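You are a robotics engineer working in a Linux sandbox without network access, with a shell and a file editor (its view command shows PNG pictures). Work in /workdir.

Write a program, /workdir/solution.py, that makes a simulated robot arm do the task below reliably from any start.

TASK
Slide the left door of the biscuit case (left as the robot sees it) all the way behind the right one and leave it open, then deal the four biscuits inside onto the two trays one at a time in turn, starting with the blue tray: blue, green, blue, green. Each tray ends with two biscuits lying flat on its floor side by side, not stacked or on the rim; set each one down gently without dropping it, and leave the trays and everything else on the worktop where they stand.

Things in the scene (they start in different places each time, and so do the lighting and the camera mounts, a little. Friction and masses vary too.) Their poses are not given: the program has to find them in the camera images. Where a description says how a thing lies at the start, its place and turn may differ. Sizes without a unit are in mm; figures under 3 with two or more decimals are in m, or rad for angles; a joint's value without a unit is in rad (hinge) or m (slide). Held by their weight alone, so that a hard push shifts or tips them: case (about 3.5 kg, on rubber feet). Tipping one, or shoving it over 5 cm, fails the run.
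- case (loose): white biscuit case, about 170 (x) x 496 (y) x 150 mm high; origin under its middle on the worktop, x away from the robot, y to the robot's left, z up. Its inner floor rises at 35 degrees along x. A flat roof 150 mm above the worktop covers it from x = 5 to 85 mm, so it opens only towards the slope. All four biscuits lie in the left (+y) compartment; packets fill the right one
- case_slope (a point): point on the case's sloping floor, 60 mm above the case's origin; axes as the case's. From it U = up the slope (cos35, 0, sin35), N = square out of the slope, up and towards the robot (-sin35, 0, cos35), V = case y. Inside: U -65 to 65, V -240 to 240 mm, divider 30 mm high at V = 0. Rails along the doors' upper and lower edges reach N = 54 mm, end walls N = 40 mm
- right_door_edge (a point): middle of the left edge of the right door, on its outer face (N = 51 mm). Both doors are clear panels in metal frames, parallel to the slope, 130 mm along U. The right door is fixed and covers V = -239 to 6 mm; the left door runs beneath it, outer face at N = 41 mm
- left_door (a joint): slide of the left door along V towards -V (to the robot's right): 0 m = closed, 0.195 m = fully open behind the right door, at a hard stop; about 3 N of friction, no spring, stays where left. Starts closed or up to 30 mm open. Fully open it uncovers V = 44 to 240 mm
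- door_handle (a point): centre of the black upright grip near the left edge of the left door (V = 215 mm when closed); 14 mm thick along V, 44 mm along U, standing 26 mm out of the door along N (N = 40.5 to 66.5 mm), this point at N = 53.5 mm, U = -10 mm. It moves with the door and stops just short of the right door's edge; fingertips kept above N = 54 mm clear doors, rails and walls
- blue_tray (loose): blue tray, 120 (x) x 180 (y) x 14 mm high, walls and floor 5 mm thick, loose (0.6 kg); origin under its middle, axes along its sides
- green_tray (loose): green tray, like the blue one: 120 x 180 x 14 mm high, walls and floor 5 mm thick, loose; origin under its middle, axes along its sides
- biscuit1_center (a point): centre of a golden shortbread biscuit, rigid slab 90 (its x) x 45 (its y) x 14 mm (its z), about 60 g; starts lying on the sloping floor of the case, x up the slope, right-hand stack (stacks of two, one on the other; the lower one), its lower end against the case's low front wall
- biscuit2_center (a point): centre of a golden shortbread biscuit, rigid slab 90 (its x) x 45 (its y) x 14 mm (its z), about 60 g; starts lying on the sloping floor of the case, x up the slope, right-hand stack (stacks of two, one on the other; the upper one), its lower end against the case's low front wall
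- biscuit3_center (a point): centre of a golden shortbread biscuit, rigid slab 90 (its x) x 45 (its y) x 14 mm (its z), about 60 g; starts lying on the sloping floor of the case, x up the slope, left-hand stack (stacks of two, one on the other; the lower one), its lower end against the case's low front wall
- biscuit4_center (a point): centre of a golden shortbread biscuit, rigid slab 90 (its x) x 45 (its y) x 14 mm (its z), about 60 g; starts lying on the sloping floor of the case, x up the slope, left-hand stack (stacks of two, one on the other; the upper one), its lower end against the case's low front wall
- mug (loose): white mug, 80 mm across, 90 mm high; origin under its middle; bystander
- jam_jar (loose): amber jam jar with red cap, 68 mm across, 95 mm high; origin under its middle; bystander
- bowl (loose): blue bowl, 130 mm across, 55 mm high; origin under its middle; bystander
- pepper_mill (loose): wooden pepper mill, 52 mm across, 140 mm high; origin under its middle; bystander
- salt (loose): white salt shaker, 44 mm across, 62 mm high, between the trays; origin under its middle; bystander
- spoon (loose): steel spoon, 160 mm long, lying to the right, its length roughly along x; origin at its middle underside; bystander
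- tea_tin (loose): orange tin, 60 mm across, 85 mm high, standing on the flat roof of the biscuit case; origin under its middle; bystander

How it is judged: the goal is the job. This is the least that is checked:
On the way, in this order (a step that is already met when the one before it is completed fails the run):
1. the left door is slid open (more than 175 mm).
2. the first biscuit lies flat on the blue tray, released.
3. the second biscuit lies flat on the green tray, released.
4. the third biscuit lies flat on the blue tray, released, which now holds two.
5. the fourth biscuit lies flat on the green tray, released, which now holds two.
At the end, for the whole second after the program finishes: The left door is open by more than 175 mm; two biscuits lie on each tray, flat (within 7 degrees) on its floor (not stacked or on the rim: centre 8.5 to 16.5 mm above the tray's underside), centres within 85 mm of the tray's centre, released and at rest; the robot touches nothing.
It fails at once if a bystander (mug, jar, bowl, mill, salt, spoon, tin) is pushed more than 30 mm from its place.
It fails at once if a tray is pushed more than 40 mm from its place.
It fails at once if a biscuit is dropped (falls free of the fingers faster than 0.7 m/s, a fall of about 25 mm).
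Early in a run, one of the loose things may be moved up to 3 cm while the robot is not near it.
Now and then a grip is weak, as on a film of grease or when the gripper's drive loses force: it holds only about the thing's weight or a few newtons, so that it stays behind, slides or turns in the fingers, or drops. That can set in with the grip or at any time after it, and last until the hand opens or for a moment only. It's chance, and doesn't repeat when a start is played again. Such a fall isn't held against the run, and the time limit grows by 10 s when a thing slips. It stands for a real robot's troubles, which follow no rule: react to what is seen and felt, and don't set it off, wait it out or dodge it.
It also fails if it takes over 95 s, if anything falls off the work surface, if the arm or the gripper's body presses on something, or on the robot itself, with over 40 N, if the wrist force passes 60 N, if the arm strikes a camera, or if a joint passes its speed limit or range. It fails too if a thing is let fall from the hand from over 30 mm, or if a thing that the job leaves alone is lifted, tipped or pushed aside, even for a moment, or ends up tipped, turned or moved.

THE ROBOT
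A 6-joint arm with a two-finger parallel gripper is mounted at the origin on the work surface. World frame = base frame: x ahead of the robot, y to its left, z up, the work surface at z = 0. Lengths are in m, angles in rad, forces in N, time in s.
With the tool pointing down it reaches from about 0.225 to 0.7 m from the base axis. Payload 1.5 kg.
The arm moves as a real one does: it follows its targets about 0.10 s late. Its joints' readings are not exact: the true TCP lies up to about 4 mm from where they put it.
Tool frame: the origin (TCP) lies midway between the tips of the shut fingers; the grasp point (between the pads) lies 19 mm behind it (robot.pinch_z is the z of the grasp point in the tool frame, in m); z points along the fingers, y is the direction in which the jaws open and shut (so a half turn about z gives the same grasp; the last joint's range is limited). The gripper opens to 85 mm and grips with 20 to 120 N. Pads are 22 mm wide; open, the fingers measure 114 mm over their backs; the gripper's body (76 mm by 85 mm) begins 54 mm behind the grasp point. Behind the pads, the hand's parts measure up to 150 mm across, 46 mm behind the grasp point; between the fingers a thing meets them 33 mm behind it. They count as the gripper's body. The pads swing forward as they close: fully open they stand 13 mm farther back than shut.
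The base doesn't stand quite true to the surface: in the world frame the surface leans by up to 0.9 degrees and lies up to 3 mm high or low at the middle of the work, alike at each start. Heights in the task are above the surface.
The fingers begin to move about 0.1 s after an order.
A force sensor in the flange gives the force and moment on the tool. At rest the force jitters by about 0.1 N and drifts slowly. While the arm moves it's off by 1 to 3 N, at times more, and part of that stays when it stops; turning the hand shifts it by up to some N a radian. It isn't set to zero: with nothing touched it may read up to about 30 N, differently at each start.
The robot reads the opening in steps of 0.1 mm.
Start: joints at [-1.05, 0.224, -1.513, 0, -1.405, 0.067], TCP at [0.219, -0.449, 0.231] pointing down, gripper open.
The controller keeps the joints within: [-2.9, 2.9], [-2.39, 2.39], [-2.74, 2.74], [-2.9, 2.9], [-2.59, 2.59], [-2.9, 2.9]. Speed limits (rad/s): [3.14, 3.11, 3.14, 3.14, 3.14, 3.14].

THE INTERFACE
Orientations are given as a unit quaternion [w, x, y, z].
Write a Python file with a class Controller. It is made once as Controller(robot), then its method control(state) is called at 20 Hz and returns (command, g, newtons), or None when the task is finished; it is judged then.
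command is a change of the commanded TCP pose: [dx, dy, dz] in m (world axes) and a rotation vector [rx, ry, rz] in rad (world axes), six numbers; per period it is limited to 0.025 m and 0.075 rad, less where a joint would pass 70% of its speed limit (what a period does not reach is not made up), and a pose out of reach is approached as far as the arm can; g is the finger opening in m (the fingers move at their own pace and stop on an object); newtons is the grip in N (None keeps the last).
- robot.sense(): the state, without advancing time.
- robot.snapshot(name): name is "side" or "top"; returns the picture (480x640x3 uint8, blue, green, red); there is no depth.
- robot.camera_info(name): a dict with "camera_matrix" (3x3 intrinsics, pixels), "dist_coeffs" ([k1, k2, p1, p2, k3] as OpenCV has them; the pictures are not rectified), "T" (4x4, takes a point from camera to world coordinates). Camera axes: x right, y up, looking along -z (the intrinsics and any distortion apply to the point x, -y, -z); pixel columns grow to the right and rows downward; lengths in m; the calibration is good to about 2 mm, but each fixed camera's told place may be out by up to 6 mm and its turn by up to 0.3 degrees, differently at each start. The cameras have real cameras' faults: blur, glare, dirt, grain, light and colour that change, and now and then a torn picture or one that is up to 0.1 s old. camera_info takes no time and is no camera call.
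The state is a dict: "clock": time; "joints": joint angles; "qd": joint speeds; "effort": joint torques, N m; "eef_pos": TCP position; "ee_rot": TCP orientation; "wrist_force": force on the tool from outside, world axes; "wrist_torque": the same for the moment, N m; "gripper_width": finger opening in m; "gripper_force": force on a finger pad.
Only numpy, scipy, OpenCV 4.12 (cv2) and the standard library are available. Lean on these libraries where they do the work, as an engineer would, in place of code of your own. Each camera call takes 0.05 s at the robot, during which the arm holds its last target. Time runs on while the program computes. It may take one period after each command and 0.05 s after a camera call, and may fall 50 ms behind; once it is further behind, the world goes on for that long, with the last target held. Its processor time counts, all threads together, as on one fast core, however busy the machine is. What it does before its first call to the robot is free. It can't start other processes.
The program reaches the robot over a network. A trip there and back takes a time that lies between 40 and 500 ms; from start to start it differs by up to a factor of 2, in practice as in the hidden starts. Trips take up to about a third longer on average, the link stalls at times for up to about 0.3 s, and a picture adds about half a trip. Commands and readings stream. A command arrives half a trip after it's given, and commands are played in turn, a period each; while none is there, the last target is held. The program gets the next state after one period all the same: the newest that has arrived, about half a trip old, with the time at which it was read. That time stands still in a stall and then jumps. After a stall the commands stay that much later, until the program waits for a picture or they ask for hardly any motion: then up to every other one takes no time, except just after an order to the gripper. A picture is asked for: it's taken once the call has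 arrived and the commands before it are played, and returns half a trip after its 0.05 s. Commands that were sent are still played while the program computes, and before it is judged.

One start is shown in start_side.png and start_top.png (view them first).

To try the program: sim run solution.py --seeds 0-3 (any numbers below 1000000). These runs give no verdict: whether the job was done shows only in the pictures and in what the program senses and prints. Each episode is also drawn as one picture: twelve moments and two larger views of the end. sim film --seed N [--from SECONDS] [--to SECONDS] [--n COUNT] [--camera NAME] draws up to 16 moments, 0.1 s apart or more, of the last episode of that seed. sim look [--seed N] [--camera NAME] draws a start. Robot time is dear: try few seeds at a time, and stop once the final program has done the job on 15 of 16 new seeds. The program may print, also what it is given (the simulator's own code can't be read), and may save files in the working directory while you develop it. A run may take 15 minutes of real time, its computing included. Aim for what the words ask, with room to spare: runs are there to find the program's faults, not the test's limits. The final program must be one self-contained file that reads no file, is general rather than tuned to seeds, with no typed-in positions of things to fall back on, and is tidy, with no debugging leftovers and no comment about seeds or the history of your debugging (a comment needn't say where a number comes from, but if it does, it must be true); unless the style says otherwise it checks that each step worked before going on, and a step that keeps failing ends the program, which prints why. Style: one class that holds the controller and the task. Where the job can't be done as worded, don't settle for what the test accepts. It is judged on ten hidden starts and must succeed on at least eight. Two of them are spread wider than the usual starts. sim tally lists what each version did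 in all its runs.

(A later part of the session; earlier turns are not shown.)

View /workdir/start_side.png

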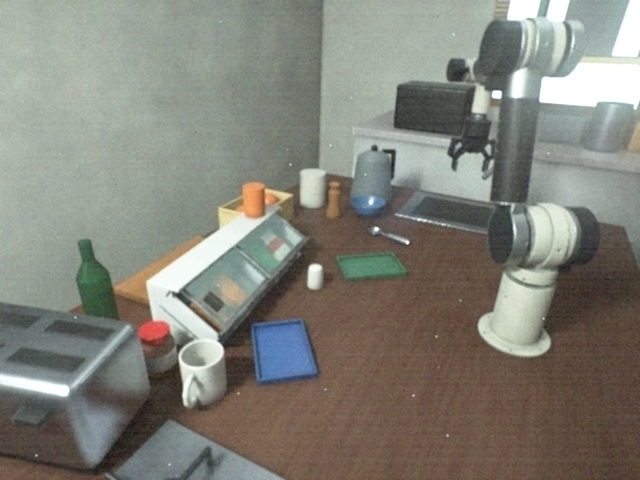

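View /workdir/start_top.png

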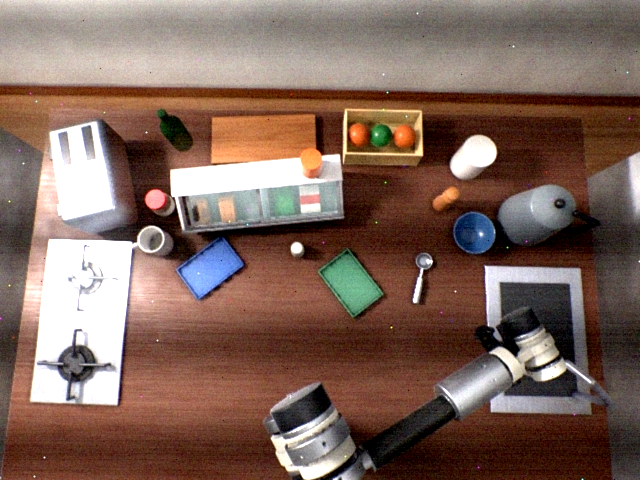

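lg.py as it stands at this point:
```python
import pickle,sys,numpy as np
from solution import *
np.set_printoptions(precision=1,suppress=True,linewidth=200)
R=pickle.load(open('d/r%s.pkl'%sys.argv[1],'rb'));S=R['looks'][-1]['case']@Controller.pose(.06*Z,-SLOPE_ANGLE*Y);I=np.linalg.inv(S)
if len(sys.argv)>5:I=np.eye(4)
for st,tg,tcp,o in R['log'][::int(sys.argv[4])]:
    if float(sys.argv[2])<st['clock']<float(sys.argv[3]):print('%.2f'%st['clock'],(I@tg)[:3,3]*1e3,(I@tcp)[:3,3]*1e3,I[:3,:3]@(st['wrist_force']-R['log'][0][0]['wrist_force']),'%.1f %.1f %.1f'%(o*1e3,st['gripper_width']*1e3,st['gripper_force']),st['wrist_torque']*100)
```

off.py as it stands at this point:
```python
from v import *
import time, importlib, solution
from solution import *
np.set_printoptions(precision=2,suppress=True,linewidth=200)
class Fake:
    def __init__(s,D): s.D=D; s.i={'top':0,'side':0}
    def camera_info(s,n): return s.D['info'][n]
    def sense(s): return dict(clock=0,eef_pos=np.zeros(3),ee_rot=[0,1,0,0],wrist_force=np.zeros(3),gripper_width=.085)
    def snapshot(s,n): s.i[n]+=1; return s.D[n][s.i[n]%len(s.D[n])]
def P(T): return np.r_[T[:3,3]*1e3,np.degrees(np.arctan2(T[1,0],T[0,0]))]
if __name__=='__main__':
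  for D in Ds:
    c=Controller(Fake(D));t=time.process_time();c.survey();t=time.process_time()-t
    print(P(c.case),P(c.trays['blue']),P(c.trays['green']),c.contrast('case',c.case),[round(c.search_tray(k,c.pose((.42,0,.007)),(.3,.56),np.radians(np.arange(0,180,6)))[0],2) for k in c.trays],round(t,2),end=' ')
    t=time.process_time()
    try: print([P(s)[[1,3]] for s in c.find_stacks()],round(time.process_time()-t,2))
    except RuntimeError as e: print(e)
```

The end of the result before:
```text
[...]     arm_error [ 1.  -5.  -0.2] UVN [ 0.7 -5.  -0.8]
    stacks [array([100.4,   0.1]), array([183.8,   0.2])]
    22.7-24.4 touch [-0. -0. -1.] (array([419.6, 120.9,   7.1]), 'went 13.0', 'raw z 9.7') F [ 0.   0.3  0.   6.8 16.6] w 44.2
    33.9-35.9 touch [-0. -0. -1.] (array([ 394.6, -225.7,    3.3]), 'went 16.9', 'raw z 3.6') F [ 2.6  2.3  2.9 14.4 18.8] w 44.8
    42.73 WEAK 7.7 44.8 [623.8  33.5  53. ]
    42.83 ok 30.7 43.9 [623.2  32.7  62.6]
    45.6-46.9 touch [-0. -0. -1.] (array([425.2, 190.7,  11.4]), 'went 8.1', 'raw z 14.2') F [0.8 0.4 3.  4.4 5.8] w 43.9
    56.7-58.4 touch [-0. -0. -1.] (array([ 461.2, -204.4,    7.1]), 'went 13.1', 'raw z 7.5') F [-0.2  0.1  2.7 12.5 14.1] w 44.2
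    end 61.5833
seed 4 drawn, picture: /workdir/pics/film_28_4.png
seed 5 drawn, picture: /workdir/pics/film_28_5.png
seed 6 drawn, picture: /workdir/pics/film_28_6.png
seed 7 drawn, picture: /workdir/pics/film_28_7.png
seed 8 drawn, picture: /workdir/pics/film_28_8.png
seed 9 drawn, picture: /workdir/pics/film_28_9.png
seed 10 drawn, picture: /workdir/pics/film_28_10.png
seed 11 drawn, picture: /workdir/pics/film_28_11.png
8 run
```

```bash
cd /workdir; python3 lg.py 01282 32.4 35 1 | cut -c1-110; cat > lk.py <<'E'
import pickle,sys,numpy as np,cv2
rows=[]
for a in sys.argv[1:]:
    t,i=a.split(':');L=pickle.load(open('d/r%s.pkl'%t,'rb'))['looks'][int(i)]
    rows.append(np.hstack([cv2.resize(L['pic'][n][y:y+250,x:x+330],None,fx=1.5,fy=1.5,interpolation=cv2.INTER_CUBIC) for n,x,y in(('top',130,130),('side',150,180))]))
if len(rows)%2: rows.append(rows[0]*0)
cv2.imwrite('o.png',np.vstack([np.hstack(rows[i:i+2]) for i in range(0,len(rows),2)]))
E
python3 lk.py 01282:-2 01282:-1 00790:2 00790:-1 91964:-1 27970:-1 27755:-1 97912:-1
```

View /workdir/o.png

```text
32.44 [-20. 186.  16.] [-20.3 185.4  15.8] [-1.1  3.4  2.2] 60.0 60.0 0.0 [-9.9 29.3 11.1]
32.48 [-20. 186.  16.] [-20.2 185.4  15.9] [-1.1  3.6  2.5] 0.0 60.0 0.0 [-9.8 27.9 11.8]
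32.54 [-20. 186.  16.] [-20.1 185.5  15.9] [-1.2  3.5  2.4] 0.0 60.0 0.0 [-9.1 27.7 11.9]
32.59 [-20. 186.  16.] [-20.1 185.5  15.9] [-1.   3.3  2.4] 0.0 60.0 0.0 [-9.3 26.7 12.9]
32.64 [-20. 186.  16.] [-20.1 185.5  15.9] [-0.9  3.7  2.7] 0.0 60.0 0.0 [-9.1 27.7 11.1]
32.70 [-20. 186.  16.] [-20.1 185.5  15.8] [-1.4  3.8  2.2] 0.0 58.6 0.0 [-9.6 27.  12.6]
32.75 [-20. 186.  16.] [-20.1 185.5  15.8] [-0.9  3.5  2.4] 0.0 51.8 0.0 [-9.2 25.9 11.8]
32.80 [-20. 186.  16.] [-20.1 185.5  15.9] [-2.8  0.3 20.1] 0.0 44.4 15.9 [-29.7  45.5   1.6]
32.84 [-20. 186.  16.] [-20.  185.5  15.9] [-2.4  2.6 13.8] 0.0 44.2 25.5 [-17.6  53.9   7. ]
32.90 [-19.6 186.   16.6] [-20.  185.5  15.9] [-2.5  2.9 14. ] 0.0 44.2 25.5 [-12.6  58.6  10.1]
32.94 [-18.  186.   19.2] [-20.  185.5  15.9] [-2.9  3.1 13.7] 0.0 44.2 25.5 [-13.5  58.3   8.8]
32.98 [-15.7 186.   23.1] [-20.1 185.5  15.9] [-0.7  3.3  2.3] 0.0 44.2 26.3 [-12.1  30.5  11.2]
33.04 [-13.3 186.   26.9] [-20.1 185.5  15.9] [-0.4  3.6  1.8] 0.0 44.7 9.0 [-10.2  22.   12.6]
33.10 [-11.  186.   30.8] [-20.1 185.5  15.9] [-1.3  3.3  1.9] 0.0 44.8 4.2 [-10.7  32.4  12.2]
33.15 [ -9.4 186.   33.4] [-19.8 185.8  16.5] [-1.9  2.9  0.7] 0.0 44.8 4.0 [-9.1 32.5 12.5]
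33.19 [ -9. 186.  34.] [-18.7 185.4  18.4] [-1.5  2.9 -0.5] 0.0 44.8 3.7 [-9.1 32.1 13.8]
33.25 [ -9.  186.   34.4] [-15.6 184.2  22.4] [-2.1  3.6  0.8] 0.0 44.8 2.7 [-10.   30.2  13.7]
33.29 [ -9.  186.   36.6] [-12.9 183.8  25.8] [-0.6  3.4  2. ] 0.0 44.8 1.1 [-9.8 26.  13.6]
33.34 [ -9.  186.   40.7] [ -9.8 183.7  29.4] [-0.9  3.5  2.1] 0.0 38.1 0.0 [-10.5  23.7  11.4]
33.39 [ -9.  186.   46.4] [ -7.9 183.9  32. ] [-1.1  3.4  2.4] 0.0 30.3 0.0 [-11.   23.   12.1]
33.44 [ -9.  186.   53.1] [ -7.3 184.1  33.4] [-1.5  2.9  1.5] 0.0 22.2 0.0 [-11.1  28.7  11.7]
33.50 [ -9.  186.   59.9] [ -7.1 184.5  35.2] [-1.4  2.9  0.8] 0.0 12.9 0.0 [-10.9  30.9  11.4]
33.55 [ -9.  186.   66.6] [ -5.8 185.2  38.5] [-0.8  3.8  1.1] 0.0 4.8 0.0 [-9.4 26.  11.5]
33.59 [ -9.  186.   73.4] [ -5.1 185.8  42.6] [-1.5  4.3  0.4] 0.0 0.3 0.0 [-9.8 23.6 11.8]
33.64 [ -9.  186.   80.1] [ -5.2 186.1  48.8] [-1.8  3.5  0.1] 0.0 0.0 0.0 [-10.1  27.5  11.3]
33.69 [ -9.  186.   86.9] [ -5.3 186.3  55.8] [-0.7  3.4  1.6] 0.0 0.0 0.0 [-11.   27.3  11.2]
33.74 [ -9.  186.   93.6] [ -5.1 186.5  62.9] [-0.4  3.4  2.6] 0.0 0.0 0.0 [-9.7 29.1 12.1]
33.79 [ -9.  186.   99.3] [ -4.9 186.6  69.9] [-1.1  2.7  2.4] 0.0 0.0 0.0 [-10.7  26.6  12.1]
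33.85 [ -9.  186.  103.4] [ -4.7 186.7  78. ] [-0.6  3.9  2.2] 0.0 0.0 0.0 [-11.3  27.2  13.1]
33.89 [ -9.  186.  105.6] [ -4.7 186.8  83.7] [-0.6  3.   1.6] 0.0 0.0 0.0 [-10.8  28.3  10.7]
33.94 [ -9. 186. 106.] [ -4.6 186.8  90.4] [-0.3  2.3  2.3] 0.0 0.0 0.0 [-10.3  27.3  11.2]
34.00 [ -9.4 186.3 106.2] [ -4.5 186.9  97.7] [-1.7  3.7  1.9] 0.0 0.0 0.0 [-10.8  26.8  12.3]
34.05 [-11.3 187.7 107.3] [ -4.4 186.9 102.8] [-0.9  3.5  2.5] 0.0 0.0 0.0 [-9.5 26.9 10.6]
34.08 [-15.3 190.6 109.6] [ -4.6 186.9 105.3] [-0.6  3.1  2.7] 0.0 0.0 0.0 [-10.3  27.2  12.1]
34.14 [-21.4 195.1 113.1] [ -5.1 186.8 107.4] [-0.9  3.   1.9] 0.0 0.0 0.0 [-11.1  24.5  12.2]
34.19 [-29.3 201.  117.7] [ -6.3 186.7 107.6] [-1.1  3.1  1.6] 0.0 0.0 0.0 [-10.7  23.9  11.4]
34.24 [-38.7 207.9 123.1] [ -9.1 187.  107.6] [0.1 2.3 1.5] 0.0 0.0 0.0 [-11.3  19.3  11.1]
34.29 [-48.9 215.3 128.9] [-14.8 187.8 107.9] [-0.2  2.6  1.3] 0.0 0.0 0.0 [-12.6  19.7   9.7]
34.34 [-59.1 222.9 134.8] [-22.7 189.8 109.3] [-1.   1.7  0.8] 0.0 0.0 0.0 [-13.1  25.3   8.7]
34.40 [-69.3 230.4 140.6] [-32.  194.8 113.3] [-0.8  2.7  1.8] 0.0 0.0 0.0 [-13.1  23.7   8. ]
34.45 [-79.6 237.9 146.5] [-40.1 201.1 118.4] [-0.8  2.6  2.1] 0.0 0.0 0.0 [-13.9  18.3   9.4]
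34.50 [-89.8 245.4 152.4] [-48.8 208.4 124.2] [-1.6  4.   0.9] 0.0 0.0 0.0 [-11.6  14.6   8.5]
34.54 [-100.   252.9  158.3] [-56.5 214.7 129.3] [-1.1  4.4  1.2] 0.0 0.0 0.0 [-11.8  12.4   8.7]
34.59 [-110.2  260.5  164.1] [-66.2 222.5 135.5] [-1.5  3.6  0.7] 0.0 0.0 0.0 [-9.9 13.5  7.3]
34.64 [-120.5  268.   170. ] [-75.6 230.2 142.2] [-2.   3.7  1.4] 0.0 0.0 0.0 [-10.8   8.9   9.1]
34.69 [-130.7  275.5  175.9] [-84.6 238.1 149.3] [-1.6  4.3  1.8] 0.0 0.0 0.0 [-11.    3.8   8.2]
34.75 [-140.8  283.   181.7] [-95.4 247.2 157.1] [-0.5  3.2  2.1] 0.0 0.0 0.0 [-10.1   2.1   7.9]
34.79 [-150.2  289.9  187.1] [-103.7  253.5  162.2] [-2.1  2.7  1.7] 0.0 0.0 0.0 [-10.1  -2.1   7.9]
34.84 [-158.2  295.7  191.7] [-113.9  261.1  168.1] [-2.2  2.9  1.6] 0.0 0.0 0.0 [-8.7 -6.2  5.2]
34.89 [-164.3  300.2  195.2] [-124.1  268.6  174. ] [-1.6  2.6  0.2] 0.0 0.0 0.0 [-6.8 -9.5  6.2]
34.95 [-168.2  303.1  197.4] [-136.   277.3  180.7] [-3.   4.3  2.4] 0.0 0.0 0.0 [ -6.7 -12.3   4.3]
```

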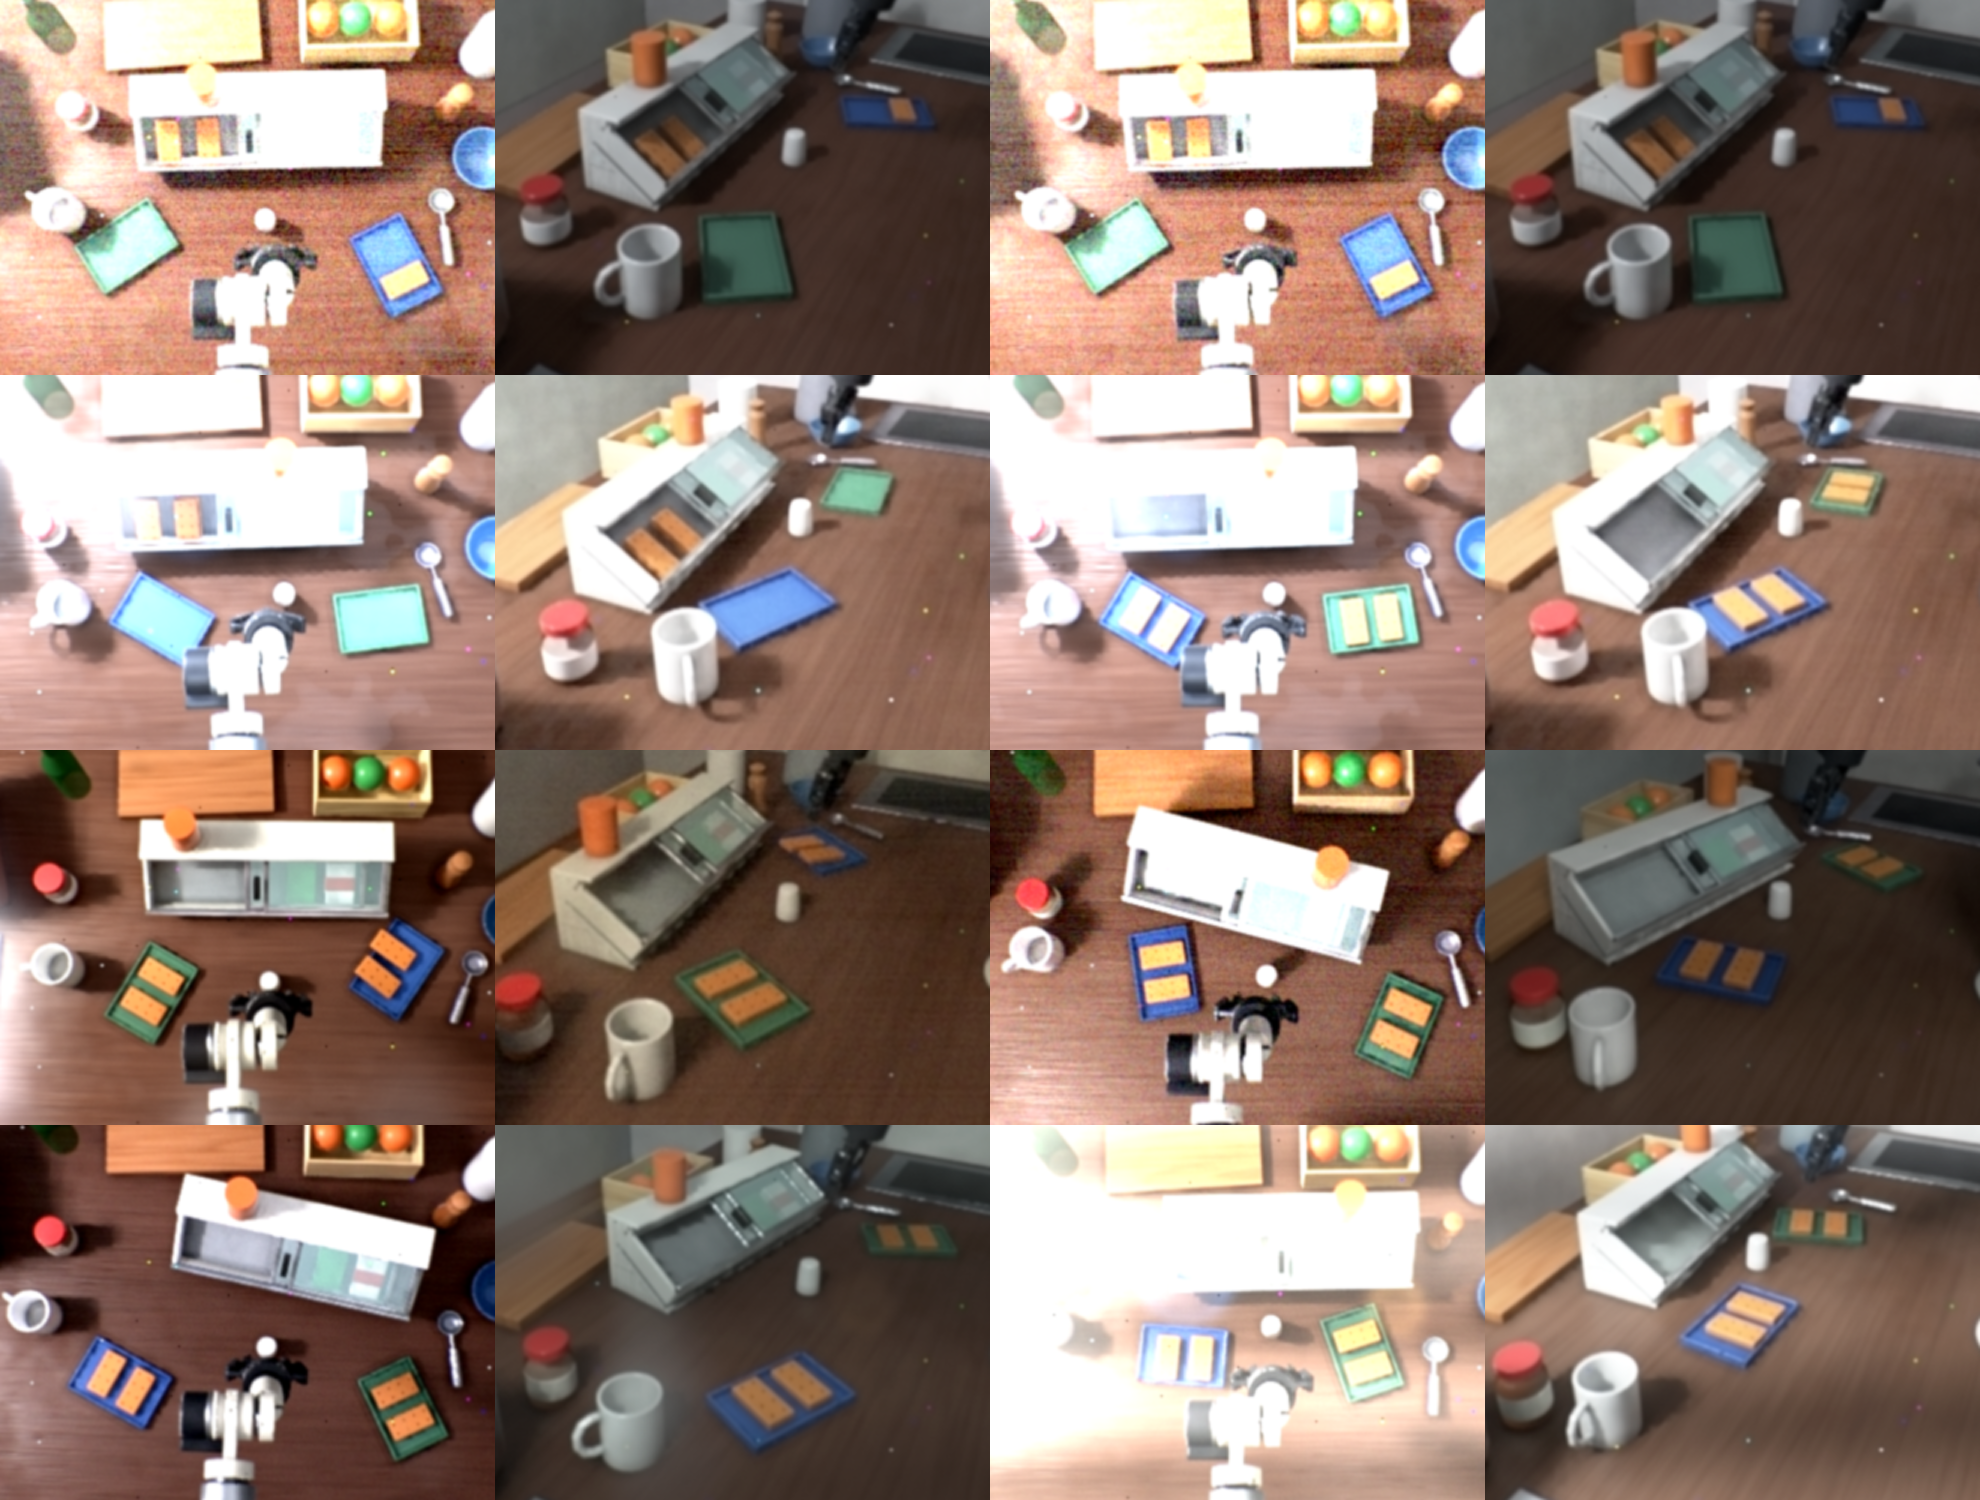

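```bash
cd /workdir; cat > tones.py <<'E'
from off import *
T='91964 00790 27970 87592 22817 27755 97912 02349'.split();ims=[]
for t in T:
    R=pickle.load(open(f'd/r{t}.pkl','rb'));L=R['looks'];c=Controller(Fake(R));c.mount=L[-1]['mount'];c.case=L[-1]['case']
    if len(L)<4: continue
    for n in CAMERAS:
        def col(P,k=-1):
            u=c.project(n,P).round().astype(int);return L[k]['pic'][n][u[1]-2:u[1]+3,u[0]-2:u[0]+3].mean((0,1)).round().astype(int)
        print(t,n,'bisc',[col(c.apply(L[-1]['trays'][k],(0,.035,.012))) for k in('blue','green')],'table',[col(c.apply(c.case,(-.13,y,0))) for y in(.15,-.1)],'stack',col(c.apply(c.slope(),(-.02,.1,.028)),2),'floor',col(c.apply(c.slope(),(-.02,.1,0))),
          'noise',np.median(abs(np.log(L[-1]['pic'][n]+15.)-np.log(L[-2]['pic'][n]+15.))).round(3))
    ims.append(np.hstack([cv2.absdiff(L[0]['pic']['top'],L[k]['pic']['top'])[100:380,100:540] for k in(1,2)]))
ims.append(ims[0]*0)
cv2.imwrite('o.png',np.vstack([np.hstack(ims[i:i+2]) for i in range(0,len(ims)-1,2)])*2)
E
python3 tones.py | sed 's/array//g'
```

View /workdir/o.png

```text
Traceback (most recent call last):
  File "/workdir/tones.py", line 4, in <module>
    R=pickle.load(open(f'd/r{t}.pkl','rb'));L=R['looks'];c=Controller(Fake(R));c.mount=L[-1]['mount'];c.case=L[-1]['case']
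                                                           ~~~~~~~~~~^^^^^^^^^
  File "/workdir/solution.py", line 58, in __init__
    self.read(robot.sense())
    ~~~~~~~~~^^^^^^^^^^^^^^^
  File "/workdir/solution.py", line 81, in read
    self.force, torque = [state["wrist_force"], state["wrist_torque"]] @ self.to_worktop[:3, :3].T
                                                ~~~~~^^^^^^^^^^^^^^^^
KeyError: 'wrist_torque'
```

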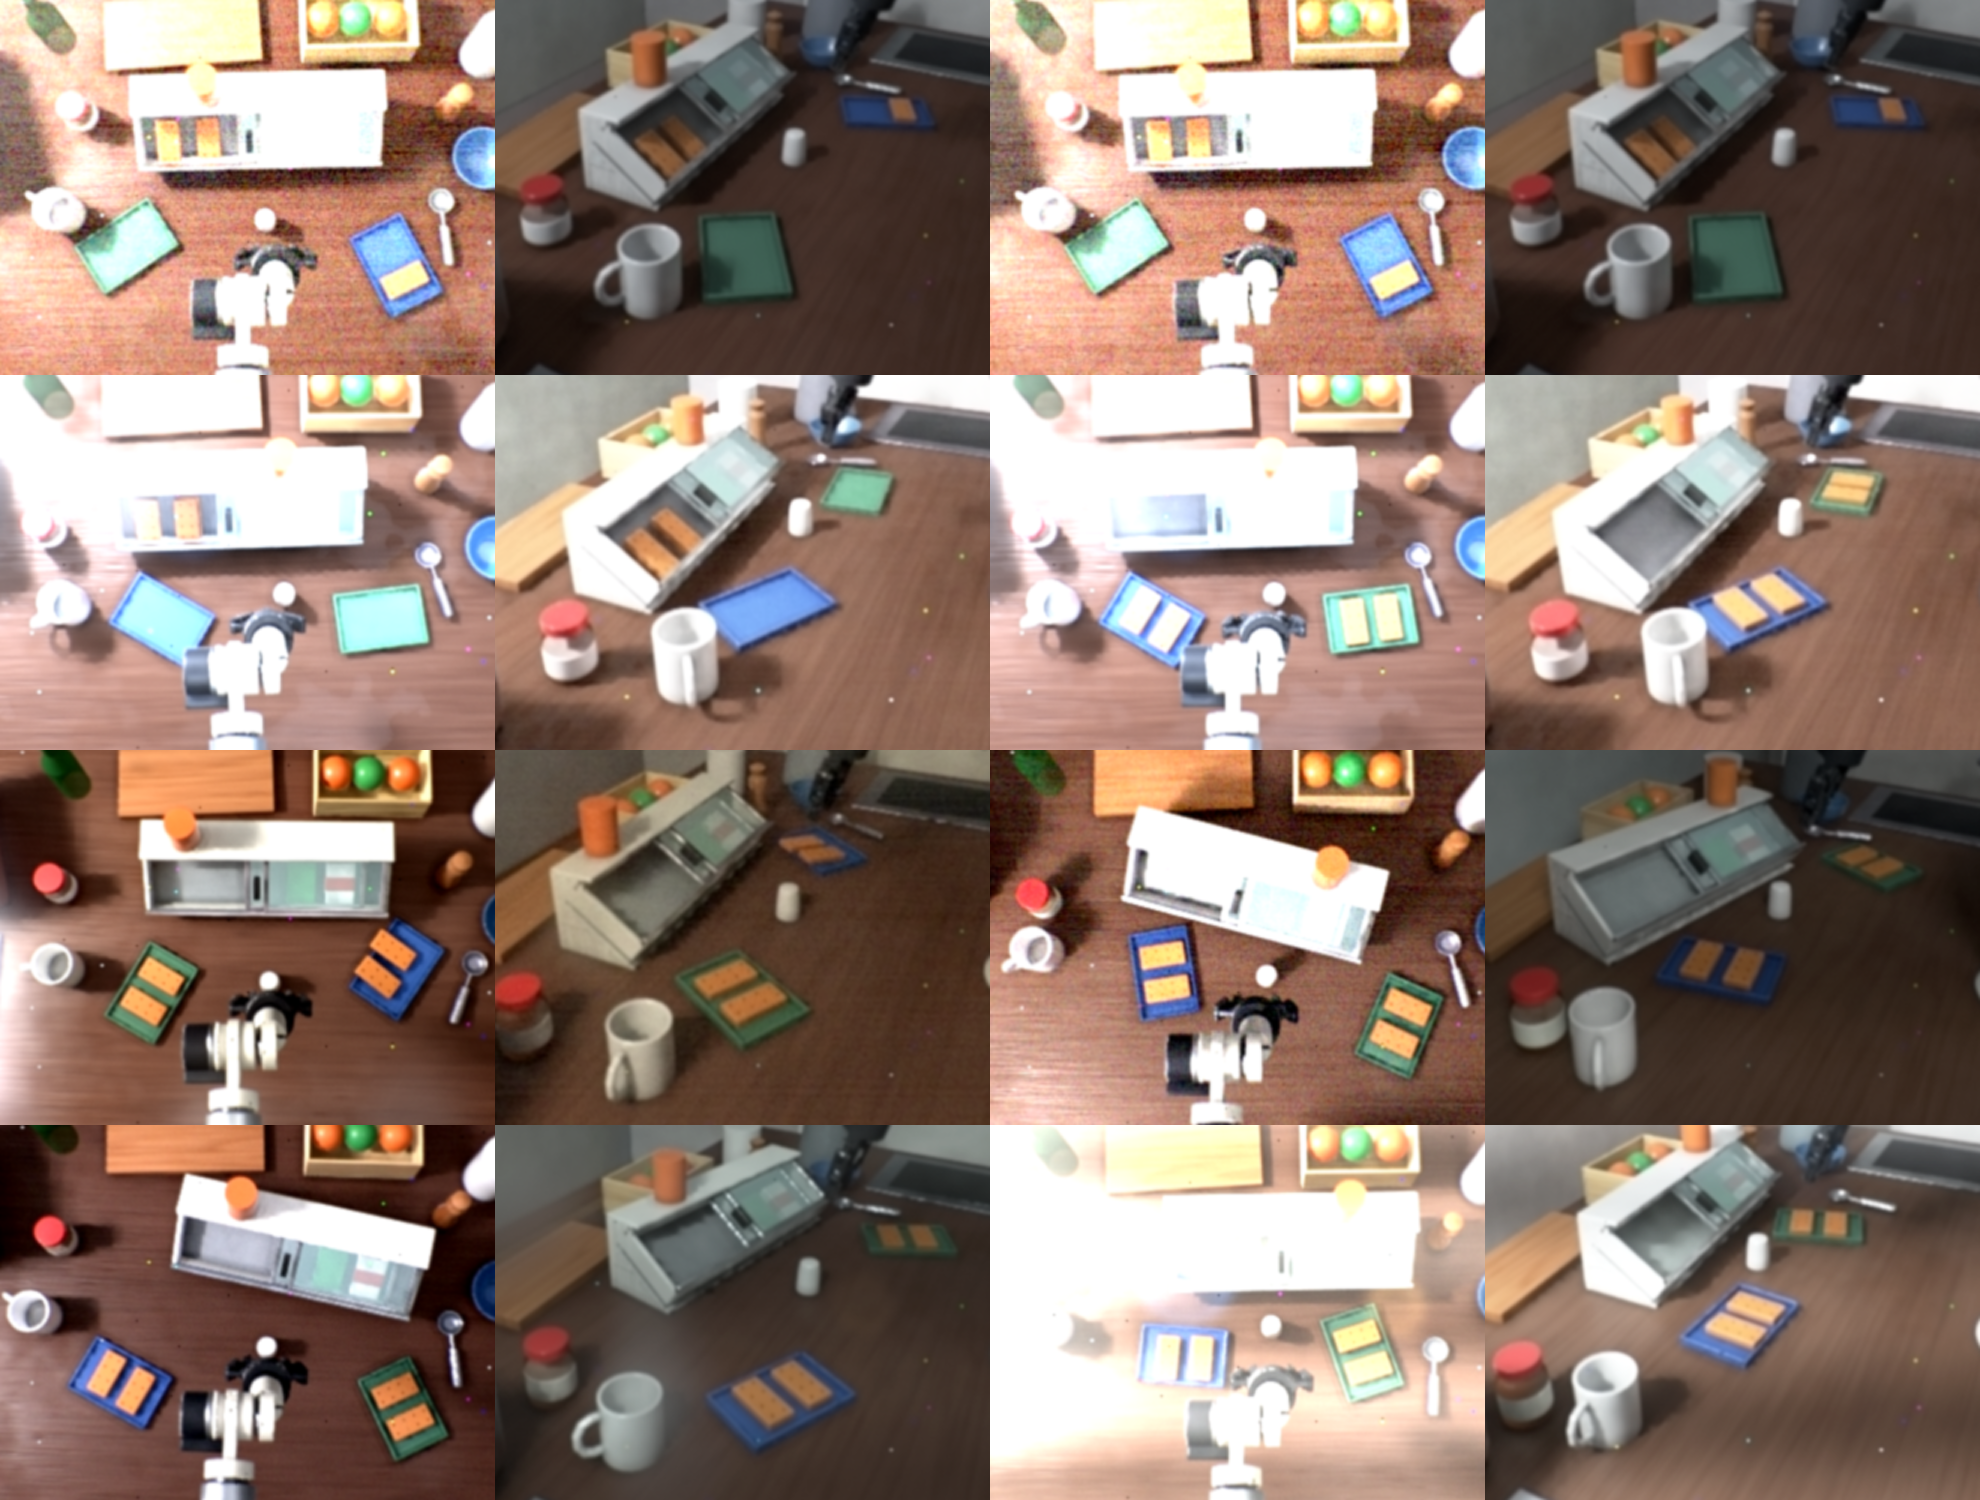

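```bash
cd /workdir; sed -i 's/wrist_force=np.zeros(3)/wrist_force=np.zeros(3),wrist_torque=np.zeros(3),joints=np.array([-1.05,.224,-1.513,0,-1.405,.067]),gripper_force=0/' off.py; python3 tones.py | sed 's/array//g'
```

View /workdir/o.png

```text
91964 top bisc [([ 61, 135, 238]), ([ 98, 178, 255])] table [([ 60,  81, 128]), ([ 54,  72, 117])] stack [ 75 163 255] floor [189 188 183] noise 0.083
91964 side bisc [([ 58,  85, 128]), ([ 57, 111, 184])] table [([40, 57, 84]), ([33, 49, 75])] stack [ 54 104 170] floor [108 120 121] noise 0.035
00790 top bisc [([250, 255, 255]), ([224, 255, 255])] table [([ 87,  94, 127]), ([ 77,  84, 115])] stack [189 236 255] floor [255 230 213] noise 0.0
00790 side bisc [([147, 222, 255]), ([132, 206, 253])] table [([77, 70, 88]), ([46, 59, 87])] stack [ 98 146 215] floor [148 143 141] noise 0.005
27970 top bisc [([125, 226, 255]), ([120, 197, 255])] table [([191,  99,  69]), ([21, 34, 57])] stack [184 255 255] floor [255 255 255] noise 0.061
27970 side bisc [([ 36,  71, 112]), ([ 39,  72, 108])] table [([51, 41, 44]), ([132, 134, 133])] stack [ 56  96 144] floor [113 113 105] noise 0.084
87592 top bisc [([ 86, 168, 255]), ([ 80, 144, 241])] table [([ 29,  52, 102]), ([19, 40, 86])] stack [ 77 161 255] floor [191 185 188] noise 0.014
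87592 side bisc [([118, 196, 247]), ([ 97, 157, 204])] table [([ 83, 103, 129]), ([230, 239, 236])] stack [124 196 243] floor [218 216 194] noise 0.024
22817 top bisc [([ 44,  99, 183]), ([ 67, 136, 242])] table [([34, 49, 90]), ([18, 35, 82])] stack [ 84 169 255] floor [179 177 174] noise 0.121
22817 side bisc [([ 95, 125, 161]), ([ 85, 141, 197])] table [([71, 85, 80]), ([56, 68, 90])] stack [105 162 220] floor [190 184 161] noise 0.029
27755 top bisc [([109, 184, 255]), ([ 83, 146, 246])] table [([53, 61, 99]), ([42, 51, 89])] stack [ 86 165 255] floor [223 206 203] noise 0.01
27755 side bisc [([ 66, 111, 160]), ([ 48,  80, 114])] table [([36, 43, 56]), ([52, 57, 63])] stack [ 70 106 146] floor [112 112 102] noise 0.092
97912 top bisc [([218, 255, 255]), ([215, 255, 255])] table [([177, 183, 214]), ([135, 155, 160])] stack [158 239 255] floor [255 255 255] noise 0.03
97912 side bisc [([127, 196, 250]), ([ 80, 129, 189])] table [([ 91, 104, 132]), ([69, 81, 78])] stack [ 93 142 205] floor [141 144 135] noise 0.043
02349 top bisc [([ 59, 134, 243]), ([ 87, 167, 255])] table [([ 47,  61, 107]), ([33, 49, 91])] stack [ 67 148 254] floor [147 149 148] noise 0.052
02349 side bisc [([103, 124, 170]), ([ 89, 145, 217])] table [([62, 72, 98]), ([61, 70, 94])] stack [ 98 146 212] floor [154 147 140] noise 0.0
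```

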